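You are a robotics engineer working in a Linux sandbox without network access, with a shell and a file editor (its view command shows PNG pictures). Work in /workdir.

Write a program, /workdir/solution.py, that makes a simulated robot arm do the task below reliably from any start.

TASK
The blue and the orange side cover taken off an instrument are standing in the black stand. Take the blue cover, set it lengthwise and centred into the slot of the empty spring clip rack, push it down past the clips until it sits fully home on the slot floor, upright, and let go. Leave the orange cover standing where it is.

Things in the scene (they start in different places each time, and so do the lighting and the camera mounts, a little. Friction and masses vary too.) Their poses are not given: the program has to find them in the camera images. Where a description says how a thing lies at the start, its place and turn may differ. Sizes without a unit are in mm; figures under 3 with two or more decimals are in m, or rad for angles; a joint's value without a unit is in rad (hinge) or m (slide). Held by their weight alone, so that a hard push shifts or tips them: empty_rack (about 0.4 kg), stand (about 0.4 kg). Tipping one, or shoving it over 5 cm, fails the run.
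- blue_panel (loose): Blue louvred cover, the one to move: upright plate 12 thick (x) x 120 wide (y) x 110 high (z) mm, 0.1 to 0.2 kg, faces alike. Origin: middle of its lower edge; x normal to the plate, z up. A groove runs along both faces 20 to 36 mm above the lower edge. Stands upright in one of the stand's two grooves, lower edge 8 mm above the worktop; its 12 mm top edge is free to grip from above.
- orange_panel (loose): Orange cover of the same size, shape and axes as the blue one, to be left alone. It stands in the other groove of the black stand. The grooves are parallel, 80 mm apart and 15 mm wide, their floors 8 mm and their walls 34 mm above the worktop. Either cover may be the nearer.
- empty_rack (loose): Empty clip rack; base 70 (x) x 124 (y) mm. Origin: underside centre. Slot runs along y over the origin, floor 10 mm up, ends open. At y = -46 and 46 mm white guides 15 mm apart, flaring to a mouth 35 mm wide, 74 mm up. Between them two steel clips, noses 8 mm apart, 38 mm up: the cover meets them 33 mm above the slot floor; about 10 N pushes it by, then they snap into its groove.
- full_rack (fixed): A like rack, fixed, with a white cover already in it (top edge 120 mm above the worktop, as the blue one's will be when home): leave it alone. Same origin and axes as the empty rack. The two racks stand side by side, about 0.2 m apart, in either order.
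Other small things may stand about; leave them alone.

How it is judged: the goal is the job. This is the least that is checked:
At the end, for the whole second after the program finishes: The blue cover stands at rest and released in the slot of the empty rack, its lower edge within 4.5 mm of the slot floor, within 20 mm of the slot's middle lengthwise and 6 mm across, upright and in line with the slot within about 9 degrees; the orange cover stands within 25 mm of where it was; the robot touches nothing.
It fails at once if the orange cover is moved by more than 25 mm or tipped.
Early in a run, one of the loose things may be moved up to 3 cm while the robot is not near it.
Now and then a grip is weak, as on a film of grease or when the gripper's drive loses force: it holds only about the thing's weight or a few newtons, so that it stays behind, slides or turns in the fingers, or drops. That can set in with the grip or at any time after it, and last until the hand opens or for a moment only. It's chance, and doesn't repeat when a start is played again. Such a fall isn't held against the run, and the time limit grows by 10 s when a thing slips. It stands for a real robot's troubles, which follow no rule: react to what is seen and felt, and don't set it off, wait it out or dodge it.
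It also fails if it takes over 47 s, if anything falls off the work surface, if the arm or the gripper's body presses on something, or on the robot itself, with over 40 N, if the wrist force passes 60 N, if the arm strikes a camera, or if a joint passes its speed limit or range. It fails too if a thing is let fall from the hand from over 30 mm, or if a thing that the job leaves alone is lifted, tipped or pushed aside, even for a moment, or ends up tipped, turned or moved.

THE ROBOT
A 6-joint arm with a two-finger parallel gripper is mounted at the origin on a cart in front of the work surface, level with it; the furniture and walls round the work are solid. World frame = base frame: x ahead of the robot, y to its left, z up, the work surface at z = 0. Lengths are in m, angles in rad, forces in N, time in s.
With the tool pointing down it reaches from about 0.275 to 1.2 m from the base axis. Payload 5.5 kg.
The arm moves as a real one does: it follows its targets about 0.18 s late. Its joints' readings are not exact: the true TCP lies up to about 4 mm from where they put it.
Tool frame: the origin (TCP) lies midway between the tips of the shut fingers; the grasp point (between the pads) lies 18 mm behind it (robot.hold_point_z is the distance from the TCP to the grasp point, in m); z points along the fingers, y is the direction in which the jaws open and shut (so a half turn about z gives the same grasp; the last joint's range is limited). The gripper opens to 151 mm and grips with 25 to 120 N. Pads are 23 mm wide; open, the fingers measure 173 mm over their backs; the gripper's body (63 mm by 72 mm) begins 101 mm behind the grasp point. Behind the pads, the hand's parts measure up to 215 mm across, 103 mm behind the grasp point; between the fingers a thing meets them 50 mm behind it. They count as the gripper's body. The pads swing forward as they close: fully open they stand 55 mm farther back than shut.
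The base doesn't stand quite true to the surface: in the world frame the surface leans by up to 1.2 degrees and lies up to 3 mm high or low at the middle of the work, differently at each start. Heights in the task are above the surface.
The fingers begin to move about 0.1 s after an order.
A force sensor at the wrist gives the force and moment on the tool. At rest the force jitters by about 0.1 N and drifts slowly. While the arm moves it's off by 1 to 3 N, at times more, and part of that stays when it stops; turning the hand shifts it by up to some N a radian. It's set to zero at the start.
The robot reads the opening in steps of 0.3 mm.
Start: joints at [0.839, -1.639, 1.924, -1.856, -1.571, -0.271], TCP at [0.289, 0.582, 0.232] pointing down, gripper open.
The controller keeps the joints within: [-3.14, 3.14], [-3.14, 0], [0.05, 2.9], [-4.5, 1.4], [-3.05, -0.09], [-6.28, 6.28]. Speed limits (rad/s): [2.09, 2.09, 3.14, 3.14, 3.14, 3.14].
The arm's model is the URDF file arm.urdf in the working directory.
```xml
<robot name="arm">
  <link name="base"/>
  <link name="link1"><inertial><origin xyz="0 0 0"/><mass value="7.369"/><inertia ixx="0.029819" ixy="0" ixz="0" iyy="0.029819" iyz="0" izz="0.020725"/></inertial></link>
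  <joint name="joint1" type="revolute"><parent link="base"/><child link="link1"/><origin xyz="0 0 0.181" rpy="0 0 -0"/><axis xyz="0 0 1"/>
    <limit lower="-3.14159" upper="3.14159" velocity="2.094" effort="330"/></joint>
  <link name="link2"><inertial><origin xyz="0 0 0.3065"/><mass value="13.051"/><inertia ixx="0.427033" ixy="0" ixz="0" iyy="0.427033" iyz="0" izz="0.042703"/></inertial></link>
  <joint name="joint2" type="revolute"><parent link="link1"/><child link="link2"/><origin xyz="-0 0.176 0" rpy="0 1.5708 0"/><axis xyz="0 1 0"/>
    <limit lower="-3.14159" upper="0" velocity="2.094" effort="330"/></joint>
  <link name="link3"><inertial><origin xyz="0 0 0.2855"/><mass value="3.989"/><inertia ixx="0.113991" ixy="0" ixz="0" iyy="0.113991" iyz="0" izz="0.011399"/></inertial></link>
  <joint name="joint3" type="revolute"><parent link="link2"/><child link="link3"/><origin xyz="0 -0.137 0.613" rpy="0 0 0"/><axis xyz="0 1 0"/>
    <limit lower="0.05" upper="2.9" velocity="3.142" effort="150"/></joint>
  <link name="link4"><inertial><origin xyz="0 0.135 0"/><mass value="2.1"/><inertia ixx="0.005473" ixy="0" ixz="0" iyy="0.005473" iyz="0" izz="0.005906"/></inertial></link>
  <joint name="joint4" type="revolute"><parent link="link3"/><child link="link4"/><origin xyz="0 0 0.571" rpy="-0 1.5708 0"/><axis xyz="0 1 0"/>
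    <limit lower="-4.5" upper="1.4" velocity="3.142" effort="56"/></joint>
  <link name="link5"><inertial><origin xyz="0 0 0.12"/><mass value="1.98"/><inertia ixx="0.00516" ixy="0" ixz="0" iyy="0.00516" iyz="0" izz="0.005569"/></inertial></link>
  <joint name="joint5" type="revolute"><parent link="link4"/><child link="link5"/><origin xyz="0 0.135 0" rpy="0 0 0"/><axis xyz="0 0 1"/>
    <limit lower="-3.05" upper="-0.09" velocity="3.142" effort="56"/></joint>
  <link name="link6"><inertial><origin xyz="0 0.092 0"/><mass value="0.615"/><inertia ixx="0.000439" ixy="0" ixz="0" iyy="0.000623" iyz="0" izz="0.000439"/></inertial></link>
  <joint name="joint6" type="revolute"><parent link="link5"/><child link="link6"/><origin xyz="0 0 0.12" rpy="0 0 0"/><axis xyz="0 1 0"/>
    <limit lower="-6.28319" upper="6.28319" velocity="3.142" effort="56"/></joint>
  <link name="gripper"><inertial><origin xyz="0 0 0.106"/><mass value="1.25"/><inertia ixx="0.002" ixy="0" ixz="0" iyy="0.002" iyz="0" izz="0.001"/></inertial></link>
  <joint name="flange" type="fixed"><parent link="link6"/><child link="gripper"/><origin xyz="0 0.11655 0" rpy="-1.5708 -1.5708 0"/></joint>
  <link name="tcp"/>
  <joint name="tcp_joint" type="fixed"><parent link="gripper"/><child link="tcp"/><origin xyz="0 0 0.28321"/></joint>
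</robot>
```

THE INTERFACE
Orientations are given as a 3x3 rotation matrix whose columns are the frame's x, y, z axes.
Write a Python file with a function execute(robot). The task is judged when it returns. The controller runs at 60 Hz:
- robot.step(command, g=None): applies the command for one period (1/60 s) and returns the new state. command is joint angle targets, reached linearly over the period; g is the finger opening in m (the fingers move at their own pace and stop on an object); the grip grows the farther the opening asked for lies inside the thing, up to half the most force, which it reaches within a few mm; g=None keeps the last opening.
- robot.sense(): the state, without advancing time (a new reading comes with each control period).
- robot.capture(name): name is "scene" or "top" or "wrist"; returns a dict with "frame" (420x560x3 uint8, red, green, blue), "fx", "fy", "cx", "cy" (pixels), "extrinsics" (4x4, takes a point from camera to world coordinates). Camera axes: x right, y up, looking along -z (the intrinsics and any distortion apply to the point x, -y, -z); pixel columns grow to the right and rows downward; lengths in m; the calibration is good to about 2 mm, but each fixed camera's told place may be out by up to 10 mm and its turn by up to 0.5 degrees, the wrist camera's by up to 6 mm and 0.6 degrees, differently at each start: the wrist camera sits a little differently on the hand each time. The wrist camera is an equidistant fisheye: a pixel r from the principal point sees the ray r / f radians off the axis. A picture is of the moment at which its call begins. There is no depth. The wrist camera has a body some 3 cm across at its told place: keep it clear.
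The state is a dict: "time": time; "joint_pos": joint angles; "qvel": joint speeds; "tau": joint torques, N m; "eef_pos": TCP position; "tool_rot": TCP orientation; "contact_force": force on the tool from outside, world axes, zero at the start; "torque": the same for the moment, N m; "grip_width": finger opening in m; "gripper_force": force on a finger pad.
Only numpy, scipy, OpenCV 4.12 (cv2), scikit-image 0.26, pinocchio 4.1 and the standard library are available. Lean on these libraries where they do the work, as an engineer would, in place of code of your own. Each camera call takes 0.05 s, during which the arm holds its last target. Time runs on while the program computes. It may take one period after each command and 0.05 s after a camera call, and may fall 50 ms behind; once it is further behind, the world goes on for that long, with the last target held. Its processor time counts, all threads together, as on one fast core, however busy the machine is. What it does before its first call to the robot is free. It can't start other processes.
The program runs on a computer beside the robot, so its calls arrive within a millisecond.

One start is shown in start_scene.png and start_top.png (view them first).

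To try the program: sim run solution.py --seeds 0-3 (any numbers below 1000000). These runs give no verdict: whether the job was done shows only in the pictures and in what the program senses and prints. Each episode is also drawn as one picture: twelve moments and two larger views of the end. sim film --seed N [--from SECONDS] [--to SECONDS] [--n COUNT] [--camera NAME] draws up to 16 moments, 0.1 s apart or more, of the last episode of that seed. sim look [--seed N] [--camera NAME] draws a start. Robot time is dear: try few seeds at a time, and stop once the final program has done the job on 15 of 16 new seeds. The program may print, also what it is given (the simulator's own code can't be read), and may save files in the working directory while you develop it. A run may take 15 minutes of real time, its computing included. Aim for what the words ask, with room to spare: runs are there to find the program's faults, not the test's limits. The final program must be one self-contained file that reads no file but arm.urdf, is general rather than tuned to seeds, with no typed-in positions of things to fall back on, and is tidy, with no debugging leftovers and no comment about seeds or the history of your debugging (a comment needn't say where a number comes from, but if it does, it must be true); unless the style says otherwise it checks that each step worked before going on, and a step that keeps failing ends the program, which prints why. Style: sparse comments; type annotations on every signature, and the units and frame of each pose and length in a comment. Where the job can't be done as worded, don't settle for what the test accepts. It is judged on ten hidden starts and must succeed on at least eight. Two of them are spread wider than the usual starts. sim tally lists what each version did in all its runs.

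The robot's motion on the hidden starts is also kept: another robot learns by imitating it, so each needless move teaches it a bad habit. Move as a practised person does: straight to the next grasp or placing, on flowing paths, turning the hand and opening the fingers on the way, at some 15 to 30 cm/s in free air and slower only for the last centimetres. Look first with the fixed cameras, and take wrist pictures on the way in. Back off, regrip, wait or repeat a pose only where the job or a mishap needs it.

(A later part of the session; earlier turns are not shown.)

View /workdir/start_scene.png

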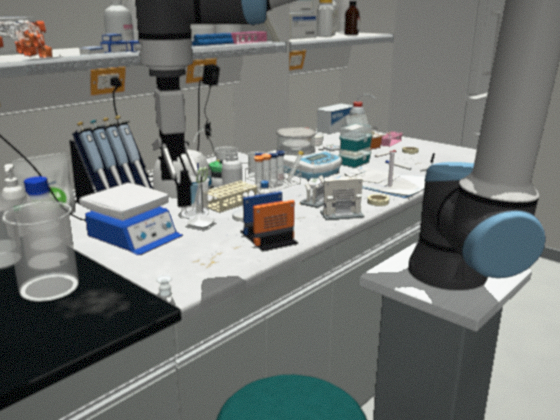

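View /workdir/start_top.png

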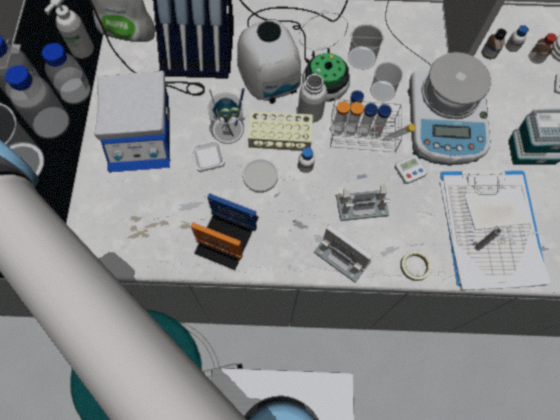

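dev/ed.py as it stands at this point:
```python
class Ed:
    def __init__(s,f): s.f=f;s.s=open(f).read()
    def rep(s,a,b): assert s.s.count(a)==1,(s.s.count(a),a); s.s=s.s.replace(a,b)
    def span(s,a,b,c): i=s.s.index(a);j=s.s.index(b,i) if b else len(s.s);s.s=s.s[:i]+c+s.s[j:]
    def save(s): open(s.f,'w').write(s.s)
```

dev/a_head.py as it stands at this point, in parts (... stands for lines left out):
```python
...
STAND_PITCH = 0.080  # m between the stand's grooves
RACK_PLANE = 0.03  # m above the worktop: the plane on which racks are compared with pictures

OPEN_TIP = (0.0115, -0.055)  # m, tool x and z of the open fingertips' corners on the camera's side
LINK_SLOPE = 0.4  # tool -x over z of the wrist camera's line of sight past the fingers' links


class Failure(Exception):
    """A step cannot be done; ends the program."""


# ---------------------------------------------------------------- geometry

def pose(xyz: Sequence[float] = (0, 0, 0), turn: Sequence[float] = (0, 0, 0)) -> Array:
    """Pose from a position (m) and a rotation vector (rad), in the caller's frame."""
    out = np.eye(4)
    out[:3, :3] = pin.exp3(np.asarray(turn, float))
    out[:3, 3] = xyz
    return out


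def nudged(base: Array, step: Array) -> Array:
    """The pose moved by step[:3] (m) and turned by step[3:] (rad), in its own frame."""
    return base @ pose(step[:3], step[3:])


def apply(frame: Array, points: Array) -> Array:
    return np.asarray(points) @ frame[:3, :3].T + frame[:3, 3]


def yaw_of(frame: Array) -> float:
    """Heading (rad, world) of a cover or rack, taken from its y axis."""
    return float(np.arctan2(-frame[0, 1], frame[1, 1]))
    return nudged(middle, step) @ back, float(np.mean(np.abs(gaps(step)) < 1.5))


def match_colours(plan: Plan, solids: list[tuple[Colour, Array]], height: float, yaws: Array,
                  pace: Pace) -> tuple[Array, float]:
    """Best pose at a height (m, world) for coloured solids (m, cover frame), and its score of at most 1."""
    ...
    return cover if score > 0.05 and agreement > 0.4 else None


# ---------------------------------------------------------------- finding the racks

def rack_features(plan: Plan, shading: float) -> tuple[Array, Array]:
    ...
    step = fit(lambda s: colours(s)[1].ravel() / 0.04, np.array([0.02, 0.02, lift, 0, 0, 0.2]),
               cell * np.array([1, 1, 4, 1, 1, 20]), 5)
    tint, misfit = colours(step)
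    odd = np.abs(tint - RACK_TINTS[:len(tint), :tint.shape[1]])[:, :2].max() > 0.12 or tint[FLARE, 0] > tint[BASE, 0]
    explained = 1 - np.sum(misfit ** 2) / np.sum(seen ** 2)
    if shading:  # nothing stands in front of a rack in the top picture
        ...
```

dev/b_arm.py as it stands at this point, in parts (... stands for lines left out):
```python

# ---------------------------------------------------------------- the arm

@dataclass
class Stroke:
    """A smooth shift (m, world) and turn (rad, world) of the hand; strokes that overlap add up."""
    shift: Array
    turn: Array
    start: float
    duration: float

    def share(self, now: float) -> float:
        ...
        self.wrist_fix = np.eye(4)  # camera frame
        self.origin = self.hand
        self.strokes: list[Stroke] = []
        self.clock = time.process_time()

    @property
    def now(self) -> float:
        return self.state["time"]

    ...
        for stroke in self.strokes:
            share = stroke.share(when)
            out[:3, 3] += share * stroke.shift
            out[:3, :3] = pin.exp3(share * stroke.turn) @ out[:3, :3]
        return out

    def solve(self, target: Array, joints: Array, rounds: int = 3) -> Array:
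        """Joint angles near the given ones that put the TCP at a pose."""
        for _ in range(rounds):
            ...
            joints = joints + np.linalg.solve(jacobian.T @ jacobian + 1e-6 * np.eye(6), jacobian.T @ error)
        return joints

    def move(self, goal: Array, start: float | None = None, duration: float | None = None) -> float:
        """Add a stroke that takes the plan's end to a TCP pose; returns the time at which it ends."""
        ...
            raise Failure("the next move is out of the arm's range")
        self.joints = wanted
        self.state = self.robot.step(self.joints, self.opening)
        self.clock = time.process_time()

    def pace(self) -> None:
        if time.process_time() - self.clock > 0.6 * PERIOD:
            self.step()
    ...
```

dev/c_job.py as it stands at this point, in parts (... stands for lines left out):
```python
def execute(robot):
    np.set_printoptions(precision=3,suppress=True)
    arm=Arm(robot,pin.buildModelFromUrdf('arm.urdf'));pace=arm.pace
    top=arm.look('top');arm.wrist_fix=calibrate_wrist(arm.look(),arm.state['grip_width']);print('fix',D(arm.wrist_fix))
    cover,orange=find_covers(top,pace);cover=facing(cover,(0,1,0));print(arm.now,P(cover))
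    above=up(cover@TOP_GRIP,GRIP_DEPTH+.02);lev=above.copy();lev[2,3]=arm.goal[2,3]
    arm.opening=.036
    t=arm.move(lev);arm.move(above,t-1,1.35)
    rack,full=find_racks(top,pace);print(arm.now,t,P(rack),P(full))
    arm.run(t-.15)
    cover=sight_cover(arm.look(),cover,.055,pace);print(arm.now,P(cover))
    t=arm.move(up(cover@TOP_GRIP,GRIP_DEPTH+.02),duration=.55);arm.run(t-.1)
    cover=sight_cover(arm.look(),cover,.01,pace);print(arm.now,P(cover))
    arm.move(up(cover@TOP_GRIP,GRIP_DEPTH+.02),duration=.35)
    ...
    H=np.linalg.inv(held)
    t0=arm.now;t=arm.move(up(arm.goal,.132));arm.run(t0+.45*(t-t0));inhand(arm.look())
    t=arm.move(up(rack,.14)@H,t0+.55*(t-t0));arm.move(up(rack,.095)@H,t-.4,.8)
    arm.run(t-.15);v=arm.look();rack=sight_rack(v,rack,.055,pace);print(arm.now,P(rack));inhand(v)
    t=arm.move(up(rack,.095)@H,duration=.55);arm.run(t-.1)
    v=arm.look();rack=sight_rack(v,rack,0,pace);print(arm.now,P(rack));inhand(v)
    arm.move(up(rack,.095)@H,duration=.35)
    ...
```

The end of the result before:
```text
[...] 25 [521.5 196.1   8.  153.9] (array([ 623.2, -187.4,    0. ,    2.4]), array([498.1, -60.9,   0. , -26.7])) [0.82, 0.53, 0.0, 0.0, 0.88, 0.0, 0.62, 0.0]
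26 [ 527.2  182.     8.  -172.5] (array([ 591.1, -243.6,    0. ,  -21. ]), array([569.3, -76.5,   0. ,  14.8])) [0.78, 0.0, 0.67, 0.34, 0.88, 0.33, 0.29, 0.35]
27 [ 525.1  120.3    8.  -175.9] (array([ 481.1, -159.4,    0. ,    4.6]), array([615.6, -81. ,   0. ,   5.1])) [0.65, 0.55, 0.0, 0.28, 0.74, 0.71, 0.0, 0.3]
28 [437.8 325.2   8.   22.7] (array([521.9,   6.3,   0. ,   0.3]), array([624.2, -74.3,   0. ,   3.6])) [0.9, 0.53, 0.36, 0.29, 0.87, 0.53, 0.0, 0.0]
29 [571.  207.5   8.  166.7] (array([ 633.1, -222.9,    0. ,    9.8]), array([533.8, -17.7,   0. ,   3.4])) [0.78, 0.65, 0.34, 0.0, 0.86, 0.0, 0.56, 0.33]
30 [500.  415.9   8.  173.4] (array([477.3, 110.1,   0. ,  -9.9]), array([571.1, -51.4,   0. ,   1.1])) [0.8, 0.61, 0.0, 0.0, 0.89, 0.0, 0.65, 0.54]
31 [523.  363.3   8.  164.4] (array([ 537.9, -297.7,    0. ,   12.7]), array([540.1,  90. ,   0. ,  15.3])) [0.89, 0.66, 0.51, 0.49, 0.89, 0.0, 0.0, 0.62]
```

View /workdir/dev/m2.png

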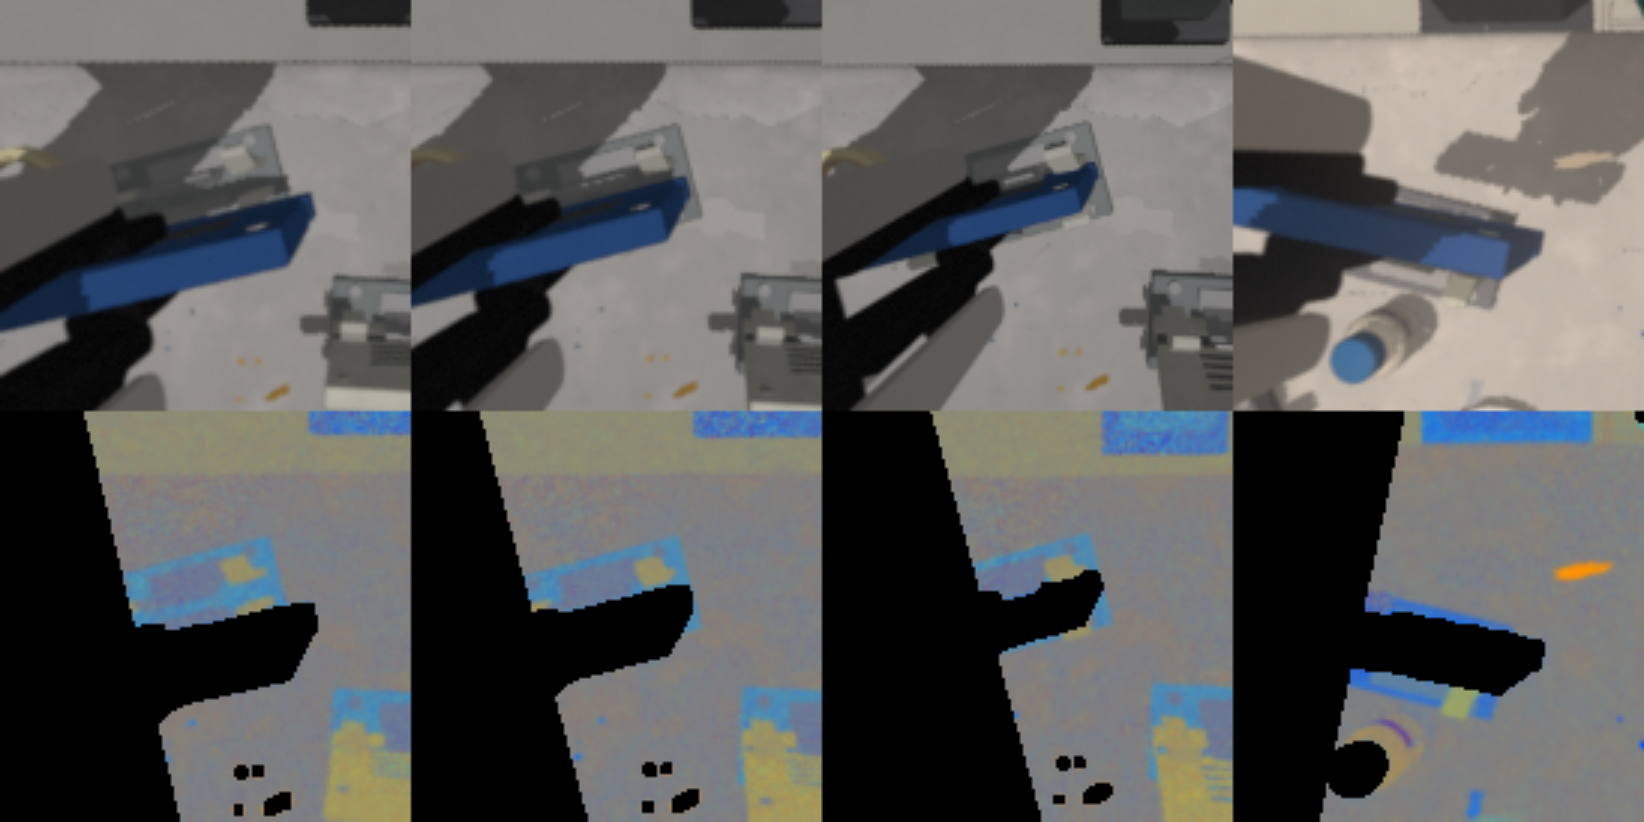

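```bash
cd /workdir; python3 - <<'E'
import sys;sys.path.insert(0,'dev')
from ed import Ed
e=Ed('dev/a_head.py')
e.span("OPEN_TIP = ","# ------",'''OPEN_TIP = (0.0115, -0.055)  # m, tool x and z of the open fingertips' corners on the camera's side
LINK_SLOPE = 0.4  # tool -x over z of the wrist camera's line of sight past the fingers' links
LINK = 0.0793  # m, radius on which the pads swing
PAD_HALF = 0.0115  # m, half a pad's width
GRIP_DEPTH = 0.048  # m from the cover's upper edge to the fingertips
WEAK_GRIP = 20.0  # N on a pad

SPEED, SPIN_SPEED, TILT_SPEED = 0.27, 1.2, 0.7  # m/s, rad/s, rad/s
RAMP = 0.6  # s to reach full speed
LAG = 0.18  # s by which the arm follows its targets
SAFE_HEIGHT = 0.17  # m, world z at which the empty hand clears everything in the work area
BUMP = 12.0  # N of unexpected force
ATTEMPTS = 6


class Failure(Exception):
    """A step cannot be done; ends the program."""


class Mishap(Exception):
    """A step went wrong in a way that may be put right."""


class Contact(Mishap):
    """The hand or the cover has met something."""


''')
e.rep('''def apply(''','''def raised(base: Array, height: float) -> Array:
    """The pose moved up by a height (m, world)."""
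    return pose((0, 0, height)) @ base


def difference(a: Array, b: Array) -> tuple[float, float]:
    """Distance (m) and angle (rad) between two poses."""
    return float(np.linalg.norm(a[:3, 3] - b[:3, 3])), float(np.linalg.norm(pin.log3(a[:3, :3].T @ b[:3, :3])))


def apply(''')
e.rep('''def apply(frame: Array, points: Array) -> Array:
''','''def apply(frame: Array, points: Array) -> Array:
    """Points (m) taken from a frame into its parent."""
''')
e.rep("or tint[FLARE, 0] > tint[BASE, 0]","or tint[FLARE, 0] > tint[BASE, 0] - 0.02")
e.span("def match_colours","# ---------------------------------------------------------------- finding the racks",'''def match_colours(plan: Plan, solids: list[tuple[Colour, Array]], guess: Array, turns: Array,
                  pace: Pace) -> tuple[Array, float]:
    """Best pose for coloured solids (m, cover frame), and its score of at most 1.

    The guess is tried all over the plan, turned about the plan's centre by each of `turns` (rad).
    """
    levels = np.dstack([np.where(colour(plan.rgb) > 0.5, 1, -0.3) for colour, _ in solids]).astype(np.float32)
    layers = [[(k, corners) for k, (_, corners) in enumerate(solids)]]
    centred = pose(-plan.centre) @ guess
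    radius = [int((0.025 + max(np.abs(corners[:, :2]).max() for _, corners in solids)) / plan.cell)] * 2
    best = (guess, -np.inf)
    for turn in turns:
        pace()
        shares = plan.draw(layers, pose(plan.centre, (0, 0, turn)) @ centred, radius)
        halo = cv2.dilate(shares, np.ones((3, 3))).reshape(shares.shape)
        scores = cv2.matchTemplate(levels, 1.5 * shares - 0.5 * halo, cv2.TM_CCORR) / shares.sum()
        index = np.unravel_index(scores.argmax(), scores.shape)
        if scores[index] > best[1]:
            best = (pose(plan.place(np.add(index, radius)), (0, 0, turn)) @ centred, float(scores[index]))
    return best


def find_covers(view: View, pace: Pace) -> tuple[Array, Array] | None:
    """Poses of the blue and the orange cover in the stand, from a fixed camera."""
    plan = Plan(view, (*WORK_CENTRE, 0.09), WORK_HALF, 0.004)
    count, _, stats, centres = cv2.connectedComponentsWithStats((orangeness(plan.rgb) > 0.5).astype(np.uint8))
    floor = prism([(-0.02, 0), (STAND_PITCH + 0.02, 0)], -0.045, 0.045)
    stand = [(darkness, floor), (blueness, COVER_BLOCKS[0]), (orangeness, COVER_BLOCKS[0] + (STAND_PITCH, 0, 0))]
    for patch in 1 + np.argsort(-stats[1:count, cv2.CC_STAT_AREA])[:2]:
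        near = Plan(view, plan.place(centres[patch, ::-1]), (0.24, 0.24), 0.005)
        blue, score = match_colours(near, stand, pose((*near.centre[:2], STAND_FLOOR)), np.arange(24) * np.pi / 12, pace)
        if score > 0.3:
            spread = (0.02, 0.02, 0, 0, 0, 0.15)
            orange = fit_cover([view], blue @ pose((STAND_PITCH, 0, 0)), spread, pace, 5, orangeness)[0]
            return fit_cover([view], blue, spread, pace, 5)[0], orange
    return None


def sight_cover(view: View, guess: Array, reach: float, tilt: float, pace: Pace) -> Array | None:
    """Pose of the blue cover from the wrist camera, within `reach` (m) and about `tilt` (rad) of the guess."""
    plan = Plan(view, apply(guess, (0, 0, 0.75 * HIGH)), (0.09 + reach,) * 2, 0.002)
    cover, score = match_colours(plan, [(blueness, COVER_BLOCKS[0])], guess, np.radians(np.arange(-12, 13, 4)), pace)
    tilts = [0.1 if abs(upward) > 0.7 else tilt for upward in cover[2, :3]]
    cover, agreement = fit_cover([view], cover, (0.01, 0.01, 0.005, *tilts), pace)
    return cover if score > 0.05 and agreement > 0.3 else None


def search_cover(view: View, near: Array, reach: float, pace: Pace) -> tuple[Array, float]:
    """Pose of the blue cover, however it lies, within `reach` (m) of a point on the worktop (m, world).

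    Also returns how well it overlaps the blue pixels, from 0 to 1.
    """
    solids = [(blueness, block) for block in COVER_BLOCKS]
    found = []
    for turn in [(0, lean, 0) for lean in np.radians([0, 20, 45, 70, 90])] + [(np.pi / 2, 0, 0)]:
        lying = pose(turn=turn) @ pose((0, 0, -HIGH / 2))
        middle = near - (0, 0, apply(lying, plate(0, HIGH))[:, 2].min())
        plan = Plan(view, middle, (reach + 0.09,) * 2, 0.004)
        cover = match_colours(plan, solids, pose(middle) @ lying, np.arange(24) * np.pi / 12, pace)[0]
        for margin in (20, 8):
            cover = fit_cover([view], cover, (0.015, 0.015, 0.015, 0.15, 0.15, 0.15), pace, margin)[0]
        plan = Plan(view, apply(cover, (0, 0, HIGH / 2)), (0.11, 0.11), 0.002)
        drawn = plan.draw([[(0, block) for block in COVER_BLOCKS]], cover, plan.radius)[..., 0] > 0.5
        blue = (blueness(plan.rgb) > 0.5) & (cv2.dilate(drawn.astype(np.uint8), np.ones((21, 21))) > 0)
        sunk = max(near[2] - 0.012 - apply(cover, plate(0, HIGH))[:, 2].min(), 0)
        found.append((cover, float((drawn & blue).sum() / max((drawn | blue).sum(), 1) - 5 * sunk)))
    return max(found, key=lambda f: f[1])


''')
e.save()

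e=Ed('dev/b_arm.py')
e.span("@dataclass\nclass Stroke","    start: float",'''@dataclass
class Stroke:
    """A smooth move of the hand; strokes that overlap add up."""
    shift: Array  # m, world
    tilt: Array  # rad, world: rotation vector, applied before the spin
    spin: float  # rad about world z
''')
e.rep("out[:3, :3] = pin.exp3(share * stroke.turn) @ out[:3, :3]","out[:3, :3] = pin.exp3(share * stroke.spin * np.eye(3)[2]) @ pin.exp3(share * stroke.tilt) @ out[:3, :3]")
e.rep('''        self.clock = time.process_time()

    @property
    def now''','''        self.aimed = self.now  # s: the moment of the plan that the last target stood for
        self.watch: Pace = lambda: None  # called after every step
        self.clock = time.process_time()

    @property
    def now''')
e.span("    def solve(","    def pace(",'''    def solve(self, target: Array) -> Array:
        """Joint angles near the last ones that put the TCP at a pose."""
        joints = self.joints
        for _ in range(3):
            jacobian = pin.computeFrameJacobian(self.model, self.data, joints, self.tcp, pin.LOCAL_WORLD_ALIGNED)
            at = pin.updateFramePlacement(self.model, self.data, self.tcp)
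            error = np.append(target[:3, 3] - at.translation, pin.log3(target[:3, :3] @ at.rotation.T))
            joints = joints + np.linalg.solve(jacobian.T @ jacobian + 1e-6 * np.eye(6), jacobian.T @ error)
        return joints

    def move(self, goal: Array, start: float = 0.0, duration: float = 0.0, speed: float = SPEED) -> float:
        """Add a stroke that takes the plan's end to a TCP pose; returns the time at which it ends.

        It begins at `start` or now, whichever is later, and takes at least `duration`.
        """
        last = self.goal
        shift = goal[:3, 3] - last[:3, 3]
        spin = (yaw_of(goal) - yaw_of(last) + np.pi) % (2 * np.pi) - np.pi
        tilt = pin.log3(pin.exp3(np.array([0, 0, -spin])) @ goal[:3, :3] @ last[:3, :3].T)
        steady = max(np.linalg.norm(shift) / speed, abs(spin) / SPIN_SPEED + np.linalg.norm(tilt) / TILT_SPEED)
        duration = max(steady + RAMP if steady > RAMP else 2 * np.sqrt(steady * RAMP), duration, 0.25)
        start = max(start, self.now)
        self.strokes.append(Stroke(shift, tilt, spin, start, duration))
        return start + duration

    def halt(self, coast: float = 0.0) -> None:
        """Drop the plan and stop; `coast` is the share of its lag that the arm may still make up."""
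        self.origin = pin.SE3.Interpolate(pin.SE3(self.hand), pin.SE3(self.planned(self.now)), coast).homogeneous
        self.strokes = []

    def step(self, lead: float = 0.0) -> None:
        when = self.now + PERIOD + lead
        change = self.solve(self.planned(when)) - self.joints
        allowed = 0.8 * self.model.velocityLimit * max(when - self.aimed, PERIOD)
        self.joints, self.aimed = self.joints + change / max(1.0, np.abs(change / allowed).max()), when
        if np.minimum(self.joints - self.model.lowerPositionLimit, self.model.upperPositionLimit - self.joints).min() < 0.02:
            raise Failure("the next move is out of the arm's range")
        self.state = self.robot.step(self.joints, self.opening)
        self.clock = time.process_time()
        self.watch()

''')
e.save()
E
cat > dev/c_job.py <<'E'


# ---------------------------------------------------------------- grips

def setback(opening: float) -> float:
    """How far the fingertips stand behind the TCP (m, tool z) at an opening (m)."""
    return LINK - np.sqrt(LINK ** 2 - opening ** 2 / 4)


@dataclass
class Grip:
    """A way to hold the cover."""
    hand: Array  # TCP pose in the cover frame
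    width: float  # m between the pads when holding
    opening: float  # m between the pads when coming and going
    seat: tuple[float, ...]  # spread (see fit_cover) of the cover's pose once the fingers have shut
    slip: tuple[float, ...]  # spread of the ways in which it can slip between them


def face_grip(slant: float) -> Grip:
    """Pads on the two faces, the hand slanted (rad) from above the top edge towards an end."""
    corner = (HIGH * np.cos(slant) + WIDE * np.sin(slant)) / 2
    down = np.array([[0, 1, 0, 0], [1, 0, 0, 0], [0, 0, -1, corner - GRIP_DEPTH], [0, 0, 0, 1]])
    return Grip(pose((0, 0, HIGH / 2), (-slant, 0, 0)) @ down, THICK, 0.036,
                (0.003, 0.004, 0.001, 0.01, 0, 0.005), (0, 0.01, 0.02, 0.2, 0, 0))


def edge_grip(slant: float) -> Grip:
    """Pads on the two ends, the hand slanted (rad) from above the top edge towards the +x face.

    The pads' corners stop just short of the -x face, on which the cover may be lying.
    """
    tip = pose((0.0015 - THICK / 2 + PAD_HALF * np.cos(slant), 0, 0.7 * HIGH), (0, slant, 0))
    return Grip(tip @ pose((0, 0, -setback(WIDE)), (np.pi, 0, 0)), WIDE, 0.138,
                (0.004, 0.003, 0.004, 0, 0.08, 0.01), (0.01, 0, 0.02, 0, 0.3, 0))


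def hand_balls(hand: Array, opening: float) -> tuple[Array, Array]:
    """Centres (m, world) and radii (m) of balls round the fingers, body, camera and, last, the wrist."""
    back = setback(opening)
    balls = [(0, side * (opening / 2 + out), -back - behind, radius) for side in (-1, 1)
             for out, behind, radius in ((0.005, 0.012, 0.008), (0.02, 0.06, 0.022))]
    balls += [(0, 0, -0.15, 0.045), (0, 0, -0.25, 0.05), (0.086, -0.025, -0.224, 0.025), (0, 0, -0.4, 0.07)]
    return apply(hand, np.array(balls)[:, :3]), np.array(balls)[:, 3]


def clearance(centres: Array, radii: Array | float, boxes: list[tuple[Array, Array]]) -> float:
    """Least gap (m) between balls (m, world) and boxes, each given by a pose and corners (m, own frame)."""
    gaps = []
    for frame, corners in boxes:
        local = apply(np.linalg.inv(frame), centres)
        nearest = np.clip(local, corners.min(axis=0), corners.max(axis=0))
        gaps.append((np.linalg.norm(local - nearest, axis=1) - radii).min())
    return float(min(gaps))


STAND_BOX = np.array([[-STAND_PITCH - 0.03, -0.052, -STAND_FLOOR], [0.03, 0.052, STAND_WALL - STAND_FLOOR]])  # orange's frame
RACK_BOX = np.array([[-0.03, -0.06, 0], [0.03, 0.06, MOUTH]])


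# ---------------------------------------------------------------- the job

class Job:
    """What is known of the scene, and the steps of the work."""

    def __init__(self, arm: Arm) -> None:
        self.arm = arm
        self.cover = self.orange = self.rack = self.full_rack = np.eye(4)  # the cover's: where it last rested
        self.ground = 0.0  # m, world z of the worktop
        self.tilt = 0.01  # rad by which the resting cover's tilt may be misjudged
        self.along = np.array([0.0, 1.0, 0.0])  # world: the way the cover's y is to point in the slot
        self.grip = face_grip(0.0)
        self.held: Array | None = None  # the cover's pose in the tool frame
        self.outline_bias = np.eye(4)  # cover frame: from its pose as fitted in the hand to `held`
        self.calm = np.zeros(3)  # N, world: the force reading without contact
        self.limit: Callable[[], float] = lambda: BUMP
        arm.watch = self.watch

    def run(self) -> None:
        self.survey()
        for _ in range(ATTEMPTS):
            try:
                if self.held is None:
                    self.take()
                if self.in_rack():
                    self.straighten()
                else:
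                    self.carry()
                self.press()
                self.let_go()
                self.inspect()
                return
            except Mishap as mishap:
                reason = str(mishap)
                print(f"{self.arm.now:.1f} s: {reason}")
            try:
                self.recover()
            except Mishap as mishap:
                print(f"{self.arm.now:.1f} s: {mishap}")
                self.recover()
        raise Failure(f"gave up after {ATTEMPTS} attempts; the last time {reason}")

    # ------------------------------------------------------------ sensing

    def watch(self) -> None:
        state = self.arm.state
        if self.held is not None and state["grip_width"] < self.grip.width - 0.007:
            self.held = None
            raise Mishap("the cover has left the hand")
        load = state["contact_force"] - self.calm
        if np.linalg.norm(load) > self.limit():
            raise Contact(f"met {np.linalg.norm(load):.0f} N of resistance")
        self.calm += 0.02 * load * (np.linalg.norm(load) < 4)

    def expect(self, force: float) -> None:
        """Take any load above this (N) as a contact."""
        self.limit = lambda: force

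    def carried(self) -> Array:
        """Pose of the held cover."""
        return self.arm.hand @ self.held

    def slot(self, height: float = 0.0) -> Array:
        """Pose of the cover in line with the slot, at a height (m) above its floor."""
        return raised(facing(self.rack, self.along), SLOT_FLOOR + height)

    def in_rack(self) -> bool:
        """Whether the held cover stands between the guides, on the clips or lower."""
        cover = np.linalg.inv(self.slot()) @ self.carried()
        x, y, z = cover[:3, 3]
        return abs(x) < 0.012 and abs(y) < 0.045 and z < CLIP_MEET - SLOT_FLOOR + 0.009 and cover[2, 2] > 0.85

    def fit_held(self, view: View) -> tuple[Array, float]:
        guess = view.hand @ self.held @ np.linalg.inv(self.outline_bias)
        cover, agreement = fit_cover([view], guess, self.grip.slip, self.arm.pace, 20)
        return np.linalg.inv(view.hand) @ cover @ self.outline_bias, agreement

    def slipped(self, view: View) -> bool:
        """Whether the cover has moved between the fingers; if so, its new pose is kept."""
        held, agreement = self.fit_held(view)
        distance, angle = difference(held, self.held)
        if agreement < 0.25 or (distance < 0.006 and angle < 0.06):
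            return False
        self.held = held
        self.held = self.fit_held(view)[0]
        return True

    def tall_things(self) -> list[tuple[Array, Array]]:
        return [(self.orange, plate(0, HIGH)), (self.full_rack, plate(0, SLOT_FLOOR + HIGH))]

    # ------------------------------------------------------------ steps

    def survey(self) -> None:
        """Find everything with the fixed cameras, the racks while already under way."""
        arm = self.arm
        top = arm.look("top")
        arm.wrist_fix = calibrate_wrist(arm.look(), arm.state["grip_width"])
        covers = find_covers(top, arm.pace) or find_covers(arm.look("scene"), arm.pace)
        if covers is None:
            raise Failure("the two covers are not to be seen in the stand")
        self.cover, self.orange = facing(covers[0], np.array([0, 1, 0])), covers[1]
        self.along = self.cover[:3, 1]
        self.travel(self.standoff())
        racks = find_racks(top, arm.pace) or find_racks(arm.look("top"), arm.pace)
        if racks is None:
            raise Failure("the two racks are not to be seen")
        self.rack, self.full_rack = racks

    def standoff(self) -> Array:
        """TCP pose from which the hand looks at the resting cover and goes straight in."""
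        return self.cover @ self.grip.hand @ pose((0, 0, -GRIP_DEPTH - 0.07))

    def travel(self, goal: Array) -> None:
        """Start the empty hand towards a TCP pose, over everything in between."""
        arm = self.arm
        arm.opening = self.grip.opening
        start, here = arm.now, arm.goal
        if np.linalg.norm(goal[:2, 3] - here[:2, 3]) > 0.03 or difference(goal, here)[1] > 0.3:
            if here[2, 3] < SAFE_HEIGHT:
                start = (start + arm.move(raised(here, SAFE_HEIGHT - here[2, 3]))) / 2
            start = arm.move(raised(goal, max(SAFE_HEIGHT - goal[2, 3], 0)), start) - 0.4
        if difference(goal, arm.goal)[0] > 0.001:
            arm.move(goal, start)

    def take(self) -> None:
        """Go in to the resting cover, steering by the wrist camera, and grip it."""
        arm = self.arm
        distance, angle = difference(arm.goal, self.cover @ self.grip.hand)
        if distance > GRIP_DEPTH or angle > 0.5:
            self.go_in()
        else:
            arm.move(self.cover @ self.grip.hand, speed=0.15)
        arm.run(arm.end)
        if self.grip.width == WIDE and abs(self.cover[2, 0]) > 0.97:
            self.feel_worktop()
        self.expect(40)  # the pads swing forward as they shut
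        arm.opening = self.grip.width - 0.012
        deadline = arm.now + 1.0
        while arm.state["grip_width"] > self.grip.width + 0.001 and arm.now < deadline:
            arm.step()
        arm.run(arm.now + 0.07)
        view = arm.look()
        if abs(arm.state["grip_width"] - self.grip.width) > 0.005:
            raise Mishap("the fingers did not shut on the cover")
        cover = fit_cover([view], view.hand @ np.linalg.inv(self.grip.hand), self.grip.seat, arm.pace)[0]
        self.held, self.outline_bias = np.linalg.inv(view.hand) @ cover, np.eye(4)
        self.outline_bias = np.linalg.inv(self.fit_held(view)[0]) @ self.held

    def go_in(self) -> None:
        arm = self.arm
        self.expect(BUMP)
        if difference(arm.goal, self.standoff())[0] > 0.005:
            self.travel(self.standoff())
        arm.run(arm.end - 0.25)
        rough = self.cover
        self.cover = self.sighted(sight_cover(arm.look(), rough, 0.055, self.tilt, arm.pace), "cover")
        if not self.ground:
            self.learn_offset(rough)
        steered = arm.move(self.standoff(), duration=0.45)
        arm.move(self.cover @ self.grip.hand, steered - 0.45, speed=0.22)
        arm.run(steered - 0.15)
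        rough = self.cover
        self.cover = self.sighted(sight_cover(arm.look(), rough, 0.035, self.tilt, arm.pace), "cover")
        if difference(self.cover @ self.grip.hand, arm.goal)[0] > 0.008:
            arm.halt(0.5)
            arm.run(arm.move(self.standoff()) - 0.3)
        arm.move(self.cover @ self.grip.hand, speed=0.22)

    @staticmethod
    def sighted(found: Array | None, name: str) -> Array:
        if found is None:
            raise Mishap(f"the wrist camera does not see the {name}")
        return found

    def learn_offset(self, rough: Array) -> None:
        """Correct what the fixed camera saw by its error on the cover, first seen at the pose `rough`."""
        error = self.cover[:3, 3] - rough[:3, 3]
        self.ground = self.cover[2, 3] - STAND_FLOOR
        self.orange = pose(error) @ self.orange
        error[:2] *= min(1.0, 0.02 / (np.linalg.norm(error[:2]) + 1e-9))  # any more means the stand was moved
        self.rack, self.full_rack = pose(error) @ self.rack, pose(error) @ self.full_rack

    def feel_worktop(self) -> None:
        """Set the grip's height on a flat-lying cover by touching the worktop with the open fingers."""
        arm = self.arm
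        grip = arm.goal
        gap = 0.0015 - grip[2, 2] * (setback(self.grip.opening) - setback(WIDE))
        arm.run(arm.now + LAG)
        self.calm = np.array(arm.state["contact_force"])
        self.expect(5)
        try:
            arm.run(arm.move(raised(grip, -gap - 0.012), speed=0.025) + LAG)
        except Contact:
            grip = raised(grip, arm.hand[2, 3] + gap - grip[2, 3])
        self.expect(40)
        arm.halt()
        arm.run(arm.move(grip) + LAG / 2)
        self.cover = grip @ np.linalg.inv(self.grip.hand)

    def over_slot(self, height: float) -> Array:
        """TCP pose that holds the cover in line with the slot, at a height (m) above its floor."""
        return self.slot(height) @ np.linalg.inv(self.held)

    def carry(self) -> None:
        """Lift the cover, take it over the rack and start it down into the mouth."""
        arm = self.arm
        first, last = (apply(c, plate(0, HIGH)) for c in (self.carried(), self.slot()))
        swept = np.linspace(first, last, 40).reshape(-1, 3) * (1, 1, 0)
        height = 0.135 if clearance(swept, 0.0, self.tall_things()) < 0.05 else 0.105
        begin = arm.now
        lifted = arm.move(raised(arm.goal, max(self.over_slot(height)[2, 3] - arm.goal[2, 3], 0)))
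        arm.run(begin + 0.42 * (lifted - begin))
        self.expect(BUMP)
        weak = arm.state["gripper_force"] < WEAK_GRIP
        if self.slipped(arm.look()) or (weak and arm.state["gripper_force"] < WEAK_GRIP):
            raise Mishap("the grip does not hold the cover")
        arrival = arm.move(self.over_slot(height), begin + (0.55 if self.grip.width == THICK else 0.75) * (lifted - begin))
        while arm.now < arrival - 1.1:
            arm.run(arm.now + 0.5)
            if self.slipped(arm.look()):
                arm.move(self.over_slot(height))
        arm.run(arrival - 0.2)
        self.aim(height)

    def aim(self, height: float) -> None:
        """Steer the cover from a height (m) above the slot floor down to the clips."""
        arm = self.arm
        for sidestep in (0.045, -0.12, None):
            view = arm.look()
            rack = sight_rack(view, self.rack, 0.055, arm.pace)
            if rack is not None:
                break
            if sidestep is None:
                raise Failure("the wrist camera does not see the empty rack")
            arm.run(arm.move(arm.goal @ pose((0, sidestep, 0))))  # the cover may be hiding it
        self.rack = rack
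        self.slipped(view)
        steered = arm.move(self.over_slot(height), duration=0.45)
        arm.move(self.over_slot(0.045), steered - 0.4, speed=0.16)
        arm.run(steered - 0.15)
        view = arm.look()
        self.rack = self.sighted(sight_rack(view, self.rack, 0, arm.pace), "rack")
        self.slipped(view)
        if difference(self.over_slot(0.045), arm.goal)[0] > 0.008:
            arm.halt(0.5)
            arm.run(arm.move(self.over_slot(height - 0.02)) - 0.3)
        arm.move(self.over_slot(0.045), speed=0.16)

    def straighten(self) -> None:
        """Right and centre a cover that was gripped standing in the rack."""
        self.along = self.carried()[:3, 1]
        self.expect(25)
        self.arm.move(self.over_slot(self.carried()[2, 3] - self.slot()[2, 3]), speed=0.05)

    def press(self) -> None:
        """Push the cover past the clips until it meets the slot floor."""
        arm = self.arm

        def height() -> float:
            return self.carried()[2, 3] - self.slot()[2, 3]

        near, beyond = 0.012, -0.014  # m above the slot floor as seen
        start = arm.end - 0.4
        if (arm.goal @ self.held)[2, 3] > self.slot(near)[2, 3]:
            start = arm.move(self.over_slot(near), start, speed=0.055) - 0.6
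        end = arm.move(self.over_slot(beyond), start, speed=0.017) + LAG
        self.limit = lambda: 9 if height() > 0.046 else 30 if height() > 0.016 else 17
        try:
            while arm.now < end:
                arm.run(arm.now + 0.2)
                if height() < 0.04 and self.slipped(arm.look()):
                    raise Mishap("the cover slides in the fingers")
        except Contact:
            if height() > 0.016:
                raise Mishap(f"the cover is caught {height() * 1000:.0f} mm above the slot floor") from None
        else:
            raise Mishap("the cover does not meet the slot floor")
        self.expect(45)
        arm.halt()
        if self.slipped(arm.look()) and height() > 0.008:
            raise Mishap("the cover slides in the fingers")

    def let_go(self) -> None:
        arm = self.arm
        if self.held is not None:
            self.cover, self.held = self.carried(), None
        self.expect(45)
        arm.opening = self.grip.opening
        deadline = arm.now + 1.2
        while arm.state["grip_width"] < self.grip.width + 0.008:
            if arm.now > deadline:
                raise Failure("the fingers do not open")
            arm.step()
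        self.calm = np.array(arm.state["contact_force"])
        self.expect(BUMP)

    def withdraw(self) -> None:
        self.arm.move(self.arm.goal @ pose((0, 0, -GRIP_DEPTH - 0.04)))

    def inspect(self) -> None:
        """Withdraw the hand and see that the cover is home."""
        arm = self.arm
        self.withdraw()
        arm.run(arm.end - 0.05)
        view = arm.look()
        self.cover = self.sighted(sight_cover(view, self.cover, 0.02, 0.03, arm.pace), "cover")
        rack = sight_rack(view, self.rack, 0, arm.pace)
        self.rack = self.rack if rack is None else rack
        seated = np.linalg.inv(self.slot()) @ self.cover
        x, y, z = seated[:3, 3] * 1000
        if abs(x) > 6 or abs(y) > 12 or z > 12 or seated[2, 2] < 0.99:
            raise Mishap(f"the cover is not home: {x:.0f} mm across, {y:.0f} mm along, {z:.0f} mm up")
        arm.run(arm.end + LAG)
        print(f"{arm.now:.1f} s: the cover is home ({x:.1f} mm across, {y:.1f} mm along, {z:.1f} mm up, as seen)")

    # ------------------------------------------------------------ putting things right

    def recover(self) -> None:
        """Get to where the work can go on: the cover held free, or resting and located."""
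        arm = self.arm
        self.expect(45)
        arm.halt(0.3 if np.linalg.norm(arm.state["contact_force"] - self.calm) < 5 else 0.0)
        arm.run(arm.now + LAG)
        if self.held is not None:
            self.slipped(arm.look())
            if self.in_rack():
                self.let_go()
                self.tilt = 0.1
                if self.grip.width == WIDE:
                    self.withdraw()
                    self.choose_grip()
            elif np.linalg.norm(arm.hand[:2, 3] - (self.cover @ self.grip.hand)[:2, 3]) < 0.008:
                self.put_back()
            return
        fell_from = arm.hand
        self.let_go()
        if arm.goal[2, 3] < self.ground + HIGH + 0.03:
            arm.run(arm.move(arm.goal @ pose((0, 0, -GRIP_DEPTH - 0.02))) - 0.2)
        self.find_again(fell_from)
        self.choose_grip()

    def put_back(self) -> None:
        """Lower the cover to where it was taken from and open the fingers."""
        arm = self.arm
        resting = self.cover
        self.expect(7)
        try:
            arm.run(arm.move(resting @ self.grip.hand, speed=0.06) + LAG)
        except Contact:
            arm.halt()
        self.let_go()
        self.cover = resting

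    def find_again(self, hand: Array) -> None:
        """Look for the cover round the place below a TCP pose, from one viewpoint after another."""
        arm = self.arm
        near = np.array([*hand[:2, 3], self.ground])
        upright = pose((*near[:2], 0.24), (0, 0, yaw_of(hand) - np.pi)) @ pose(turn=(np.pi, 0, 0))
        best = (self.cover, 0.0)
        for x, y in (None, None), (-0.08, 0), (-0.2, 0), (0.04, 0), (0.14, 0):
            if x is not None:
                self.travel(upright @ pose((x, y, 0)))
            arm.run(arm.end + LAG)
            best = max(best, search_cover(arm.look(), near, 0.2, arm.pace), key=lambda f: f[1])
            if best[1] > 0.8:
                break
        if best[1] < 0.55:
            raise Failure("the blue cover is not to be found")
        self.cover, self.tilt = best[0], 0.08

    def choose_grip(self) -> None:
        """Pick the grip, and the way round in the slot, that leave the hand the most room."""
        fixed = self.tall_things() + [(self.orange, STAND_BOX), (self.full_rack, RACK_BOX),
                                      (pose((0, 0, self.ground)), np.array([[-2, -2, -1], [2, 2, -0.003]]))]
        grips = [(face_grip(0.0), 0.0), (face_grip(0.8), 0.02)]
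        grips += [(edge_grip(slant), 0.02 + 0.01 * abs(slant - 0.7)) for slant in (0.5, 0.65, 0.8, 0.95, 1.1)]
        options = []
        for (grip, cost), turn, way in itertools.product(grips, (0, np.pi), (1, -1)):
            cover = self.cover @ pose(turn=(0, 0, turn))
            along = way * self.rack[:3, 1]
            taking, placing = cover @ grip.hand, raised(facing(self.rack, along), SLOT_FLOOR) @ grip.hand
            entry, (centres, radii) = taking @ pose((0, 0, -0.05)), hand_balls(placing, grip.opening)
            wrists = [np.linalg.norm(apply(hand, (0, 0, -0.4))[:2]) for hand in (taking, placing)]
            if taking[2, 2] > -0.45 or min(wrists) < 0.3:
                continue
            room = [clearance(*hand_balls(hand, grip.opening), fixed + [(self.rack, RACK_BOX)]) for hand in (taking, entry)]
            cost -= 2 * (min(*room, 0.008) + min(clearance(centres, radii, fixed), 0.015))
            cost += 0.003 * (difference(self.arm.goal, taking)[1] + difference(taking, placing)[1]) + 0.01 * taking[2, 2]
            # The bench beyond the racks has not been surveyed: stay out of it, or high.
            cost += 0.1 * np.maximum(centres[:, 0] - WORK_CENTRE[0] - 0.12, 0) @ (centres[:, 2] < 0.25)
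            options.append((cost, cover, grip, along))
        if not options:
            raise Failure("the cover lies where the hand cannot take it")
        _, self.cover, self.grip, self.along = min(options, key=lambda o: o[0])


def execute(robot: Any) -> None:
    model = pin.buildModelFromUrdf("arm.urdf")
    try:
        Job(Arm(robot, model)).run()
    except (Failure, Mishap) as reason:
        print(f"stopped: {reason}")
E
cat > dev/y_dbg.py <<'E'


def _P(T): return None if T is None else np.r_[T[:3,3]*1e3,np.degrees(pin.log3(T[:3,:3]))].round(1)
np.set_printoptions(precision=3,suppress=True,linewidth=200)
_A=[]
def _trace(name,fmt):
    f=globals()[name]
    def g(*a,**k):
        r=f(*a,**k);print(f'  [{_A[0].now:.2f}] {name}',fmt(r));return r
    globals()[name]=g
_i=Arm.__init__
def _init(s,*a): _A[:]=[s];_i(s,*a)
Arm.__init__=_init
for _n in('sight_cover','sight_rack','calibrate_wrist'): _trace(_n,_P)
_trace('find_racks',lambda r:r and [_P(x) for x in r]);_trace('find_covers',lambda r:r and _P(r[0]));_trace('search_cover',lambda r:(_P(r[0]),r[0][2,:3],round(r[1],2)))
_fh=Job.fit_held
def _fit_held(s,v):
    r=_fh(s,v);print(f'  [{s.arm.now:.2f}] held',_P(np.linalg.inv(s.held)@r[0]),round(r[1],2),round(s.arm.state['gripper_force']),'| lat',(s.held[:2,3]*1e3).round(1));return r
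Job.fit_held=_fit_held
_lg=Job.let_go
def _let_go(s):
    if s.held is not None: print(f'  [{s.arm.now:.2f}] let go at',_P(np.linalg.inv(s.slot())@s.carried()))
    _lg(s)
Job.let_go=_let_go
_cg=Job.choose_grip
def _choose(s): _cg(s);print('  grip',s.grip.width,_P(s.grip.hand),'tool z',(s.cover@s.grip.hand)[:3,2],'place',(s.slot()@s.grip.hand)[:3,2])
Job.choose_grip=_choose
E
cat > dev/b.sh <<'E'
cd /workdir; cat dev/a_head.py dev/b_arm.py dev/c_job.py > solution.py; cat solution.py dev/y_dbg.py $1 dev/z_rec.py > dev/try.py
E
sh dev/b.sh; sim run dev/try.py --seeds 1-4
```

```text
seed 1: ran (10.92 s)
  peaks (forces smoothed over 0.04 s; joint_speed as a share of its limit): {'wrist_N': 32.41, 'joint_speed': 0.43}
  printed:
      [0.13] calibrate_wrist [ 3.3  2.8 -6.   0.1 -0.   0.4]
      [0.28] find_covers [ 502.4  400.4    8.     0.     0.  -149.2]
      [1.12] find_racks [array([467.3,  71.7,   0. ,   0. ,  -0. , -14.5]), array([642.8, -95.1,   0. ,   0. ,   0. ,  22.9])]
      [1.80] sight_cover [509.3 391.    4.8   0.2  -0.5  32.4]
      [2.20] sight_cover [509.5 388.6   1.8   0.1  -0.1  32.2]
      [3.40] held [ 0.  -0.   0.1 -0.   0.  -0. ] 0.55 61 | lat [-2.9 -1.2]
      [3.95] held [ 0.   0.2 -0.7  0.3 -0.   0. ] 0.54 60 | lat [-2.9 -1.2]
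      [4.52] held [ 0.  -0.1 -0.9  0.6 -0.   0. ] 0.51 60 | lat [-2.9 -1.2]
      [5.08] held [ 0.  -1.5 -1.5  0.2  0.   0. ] 0.38 60 | lat [-2.9 -1.2]
      [5.82] sight_rack [494.   49.1 -11.    0.   -0.  -13.9]
      [5.83] held [-0.  -0.9 -0.8 -0.3 -0.  -0. ] 0.37 60 | lat [-2.9 -1.2]
      [6.27] sight_rack [493.6  48.8 -10.7   0.   -0.  -14. ]
      [6.28] held [-0.  -0.9 -0.3 -0.  -0.  -0. ] 0.4 60 | lat [-2.9 -1.2]
      [7.37] held [ 0.  -0.8 -0.7  0.1 -0.   0. ] 0.47 60 | lat [-2.9 -1.2]
      [7.63] held [-0.  -0.6 -0.5  0.1 -0.   0. ] 0.41 60 | lat [-2.9 -1.2]
      [7.90] held [-0.  -0.7 -0.8  0.   0.  -0. ] 0.44 60 | lat [-2.9 -1.2]
      [8.17] held [-0.  -1.4 -0.9 -0.3 -0.   0. ] 0.43 63 | lat [-2.9 -1.2]
      [8.25] held [ 0.  -1.5  1.2 -0.8  0.   0. ] 0.46 65 | lat [-2.9 -1.2]
      [8.25] let go at [ 1.8 -0.   5.1 -0.  -0.2  0. ]
      [9.37] sight_cover [498.1  49.2   0.2  -0.1  -1.2 -13.5]
      [9.43] sight_rack [494.4  49.2 -12.3   0.   -0.  -14.5]
    9.6 s: the cover is home (3.5 mm across, 1.0 mm along, 2.5 mm up, as seen)
    data/run_2226846.pkl
seed 2: ran (12.4 s)
  peaks (forces smoothed over 0.04 s; joint_speed as a share of its limit): {'wrist_N': 25.51, 'joint_speed': 0.29}
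  printed:
      [0.13] calibrate_wrist [-0.8  4.1 -0.9  0.1  0.1  0.3]
      [0.25] find_covers [568.3 204.4   8.    0.    0.  156.9]
      [0.75] find_racks [array([ 566.4, -275.5,    0. ,    0. ,    0. ,   18.6]), array([593.1, -39.9,   0. ,   0. ,  -0. ,  -9.3])]
      [2.45] sight_cover [554.5 200.4   1.3   0.    0.1 -18.2]
      [2.85] sight_cover [553.5 200.5  -0.9   0.1   0.  -18.4]
      [4.05] held [ 0.   0.3  0.5  0.2  0.  -0. ] 0.57 61 | lat [0.8 0.9]
      [4.58] held [-0.   0.  -0.2  0.  -0.   0. ] 0.57 60 | lat [0.8 0.9]
      [5.15] held [-0.   1.1 -1.3  1.3  0.  -0. ] 0.56 60 | lat [0.8 0.9]
      [5.72] held [-0.  -0.3 -0.5  0.6  0.  -0. ] 0.53 60 | lat [0.8 0.9]
      [6.28] held [-0.   0.1 -0.9  0.9  0.   0. ] 0.53 60 | lat [0.8 0.9]
      [7.02] sight_rack [ 573.  -263.7  -12.3    0.     0.    19.3]
      [7.03] held [ 0.   0.1  1.1  0.8 -0.   0. ] 0.4 60 | lat [0.8 0.9]
      [7.50] sight_rack [ 573.2 -262.9  -15.     0.     0.    19.2]
      [7.52] held [ 0.  -0.2  0.1  0.5  0.  -0. ] 0.45 60 | lat [0.8 0.9]
      [8.60] held [ 0.   0.1 -0.   0.7  0.   0. ] 0.53 60 | lat [0.8 0.9]
      [8.87] held [-0.   0.   0.4  0.6  0.  -0. ] 0.5 60 | lat [0.8 0.9]
      [9.15] held [-0.   0.  -0.5  0.7  0.   0. ] 0.51 60 | lat [0.8 0.9]
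      [9.43] held [ 0.   0.3 -1.8  0.8  0.  -0. ] 0.53 60 | lat [0.8 0.9]
      [9.68] held [-0.   1.  -1.6  1.4  0.  -0. ] 0.56 64 | lat [0.8 0.9]
      [9.68] let go at [ 0.7 -1.3  1.2 -0.1 -0.1  0. ]
      [10.83] sight_cover [ 575.4 -262.2   -5.2    1.2   -1.3   19.8]
      [10.92] sight_rack [ 573.2 -263.5  -15.     0.     0.    19.5]
    11.1 s: the cover is home (2.5 mm across, 0.6 mm along, -0.3 mm up, as seen)
    data/run_2226986.pkl
seed 3: ran (11.15 s)
  peaks (forces smoothed over 0.04 s; joint_speed as a share of its limit): {'wrist_N': 25.18, 'joint_speed': 0.26}
  printed:
      [0.13] calibrate_wrist [ 0.4  0.8 -4.7  0.   0.   0.1]
      [0.23] find_covers [ 517.2  176.7    8.     0.     0.  -176.8]
      [0.98] find_racks [array([605. , -76.6,   0. ,   0. ,  -0. ,  -8.9]), array([ 598.9, -247.1,    0. ,    0. ,   -0. ,  -14.2])]
      [2.40] sight_cover [511.7 182.7   2.4   0.   -0.8  10. ]
      [2.88] sight_cover [512.4 180.6  -1.8  -0.1  -0.9   9.8]
      [4.05] held [-0.   0.1  0.5  0.1  0.  -0. ] 0.57 61 | lat [0.6 0.5]
      [4.53] held [ 0.  -0.2  0.9 -0.3 -0.   0. ] 0.5 59 | lat [0.6 0.5]
      [5.10] held [ 0.   0.4 -0.5  0.4  0.  -0. ] 0.53 60 | lat [0.6 0.5]
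      [6.12] sight_rack [621.8 -76.8  -5.9   0.   -0.   -8.2]
      [6.13] held [ 0.  -0.2 -1.1 -0.1 -0.  -0. ] 0.57 59 | lat [0.6 0.5]
      [6.57] sight_rack [622.4 -77.3  -9.5   0.   -0.   -8. ]
      [6.58] held [-0.   0.  -1.3  0.3  0.   0. ] 0.57 60 | lat [0.6 0.5]
      [7.47] held [-0.   0.2 -1.3  0.4 -0.   0. ] 0.57 61 | lat [0.6 0.5]
      [7.77] held [ 0.   0.1 -1.   0.3  0.   0. ] 0.57 60 | lat [0.6 0.5]
      [8.03] held [ 0.  -0.1 -0.9  0.2  0.  -0. ] 0.48 60 | lat [0.6 0.5]
      [8.32] held [ 0.  -0.2 -1.4  0.1  0.   0. ] 0.55 60 | lat [0.6 0.5]
      [8.47] held [ 0.   0.3 -0.1  0.4  0.  -0. ] 0.58 65 | lat [0.6 0.5]
      [8.47] let go at [ 1.1 -0.2  2.2 -0.  -0.1  0. ]
      [9.60] sight_cover [623.7 -77.7   1.8   0.2  -1.1  -7.3]
      [9.67] sight_rack [621.9 -77.   -7.7   0.   -0.   -7.5]
    9.8 s: the cover is home (1.9 mm across, -0.4 mm along, -0.6 mm up, as seen)
    data/run_2226877.pkl
seed 4: ran (12.45 s)
  peaks (forces smoothed over 0.04 s; joint_speed as a share of its limit): {'wrist_N': 19.47, 'joint_speed': 0.27}
  printed:
      [0.13] calibrate_wrist [ 0.3 -1.5  1.8 -0.  -0.  -0.2]
      [0.23] find_covers [548.8 177.5   8.    0.    0.  160.7]
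      [0.73] find_racks [array([ 615.2, -263.2,    0. ,    0. ,    0. ,   18.4]), array([562.6, -88.7,   0. ,   0. ,   0. ,  10.1])]
      [2.52] sight_cover [554.  175.2   0.5  -0.1  -0.  -14.6]
      [2.92] sight_cover [553.1 175.2  -2.6  -0.2   0.3 -14.6]
      [4.10] held [ 0.  -0.2  0.9 -0.2 -0.  -0. ] 0.47 61 | lat [0.7 1.5]
      [4.67] held [-0.  -0.1 -0.3 -0.   0.   0. ] 0.5 59 | lat [0.7 1.5]
      [5.23] held [ 0.   0.2 -2.   0.3 -0.   0. ] 0.53 59 | lat [0.7 1.5]
      [5.82] held [-0.  -0.4 -1.9  0.1 -0.   0. ] 0.56 59 | lat [0.7 1.5]
      [6.38] held [-0.  -0.5 -1.6  0.1  0.  -0. ] 0.56 59 | lat [0.7 1.5]
      [6.93] sight_rack [ 646.2 -273.1   -9.2    0.     0.    19.5]
      [6.95] held [-0.  -0.7  3.  -0.4 -0.  -0. ] 0.34 59 | lat [0.7 1.5]
      [7.45] sight_rack [ 645.6 -272.    -6.6    0.     0.    19.5]
      [7.52] held [-0.   0.6 13.6  0.6  0.   0. ] 0.16 59 | lat [0.7 1.5]
      [8.60] held [ 0.  -0.5 -0.3 -0.1  0.  -0. ] 0.5 61 | lat [0.7 1.5]
      [8.87] held [ 0.  -0.3 -0.4 -0.  -0.   0. ] 0.51 60 | lat [0.7 1.5]
      [9.13] held [-0.  -0.1 -1.6  0.2 -0.   0. ] 0.55 60 | lat [0.7 1.5]
      [9.40] held [-0.  -0.1 -1.9  0.2 -0.  -0. ] 0.56 60 | lat [0.7 1.5]
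      [9.67] held [-0.  -0.2 -1.6  0.1  0.  -0. ] 0.52 62 | lat [0.7 1.5]
      [9.75] held [-0.  -0.1 -1.   0.2 -0.   0. ] 0.56 63 | lat [0.7 1.5]
      [9.75] let go at [ 0.7 -0.8 -1.6 -0.1 -0.1  0. ]
      [10.88] sight_cover [ 646.6 -272.6    4.8    0.1   -0.3   20.2]
      [10.97] sight_rack [ 643.8 -272.2   -6.2    0.     0.    19.5]
    11.2 s: the cover is home (2.6 mm across, -1.3 mm along, 1.0 mm up, as seen)
    data/run_2226911.pkl
seed 1 drawn, picture: /workdir/pics/film_8_1.png
seed 2 drawn, picture: /workdir/pics/film_8_2.png
seed 3 drawn, picture: /workdir/pics/film_8_3.png
seed 4 drawn, picture: /workdir/pics/film_8_4.png
4 run
```

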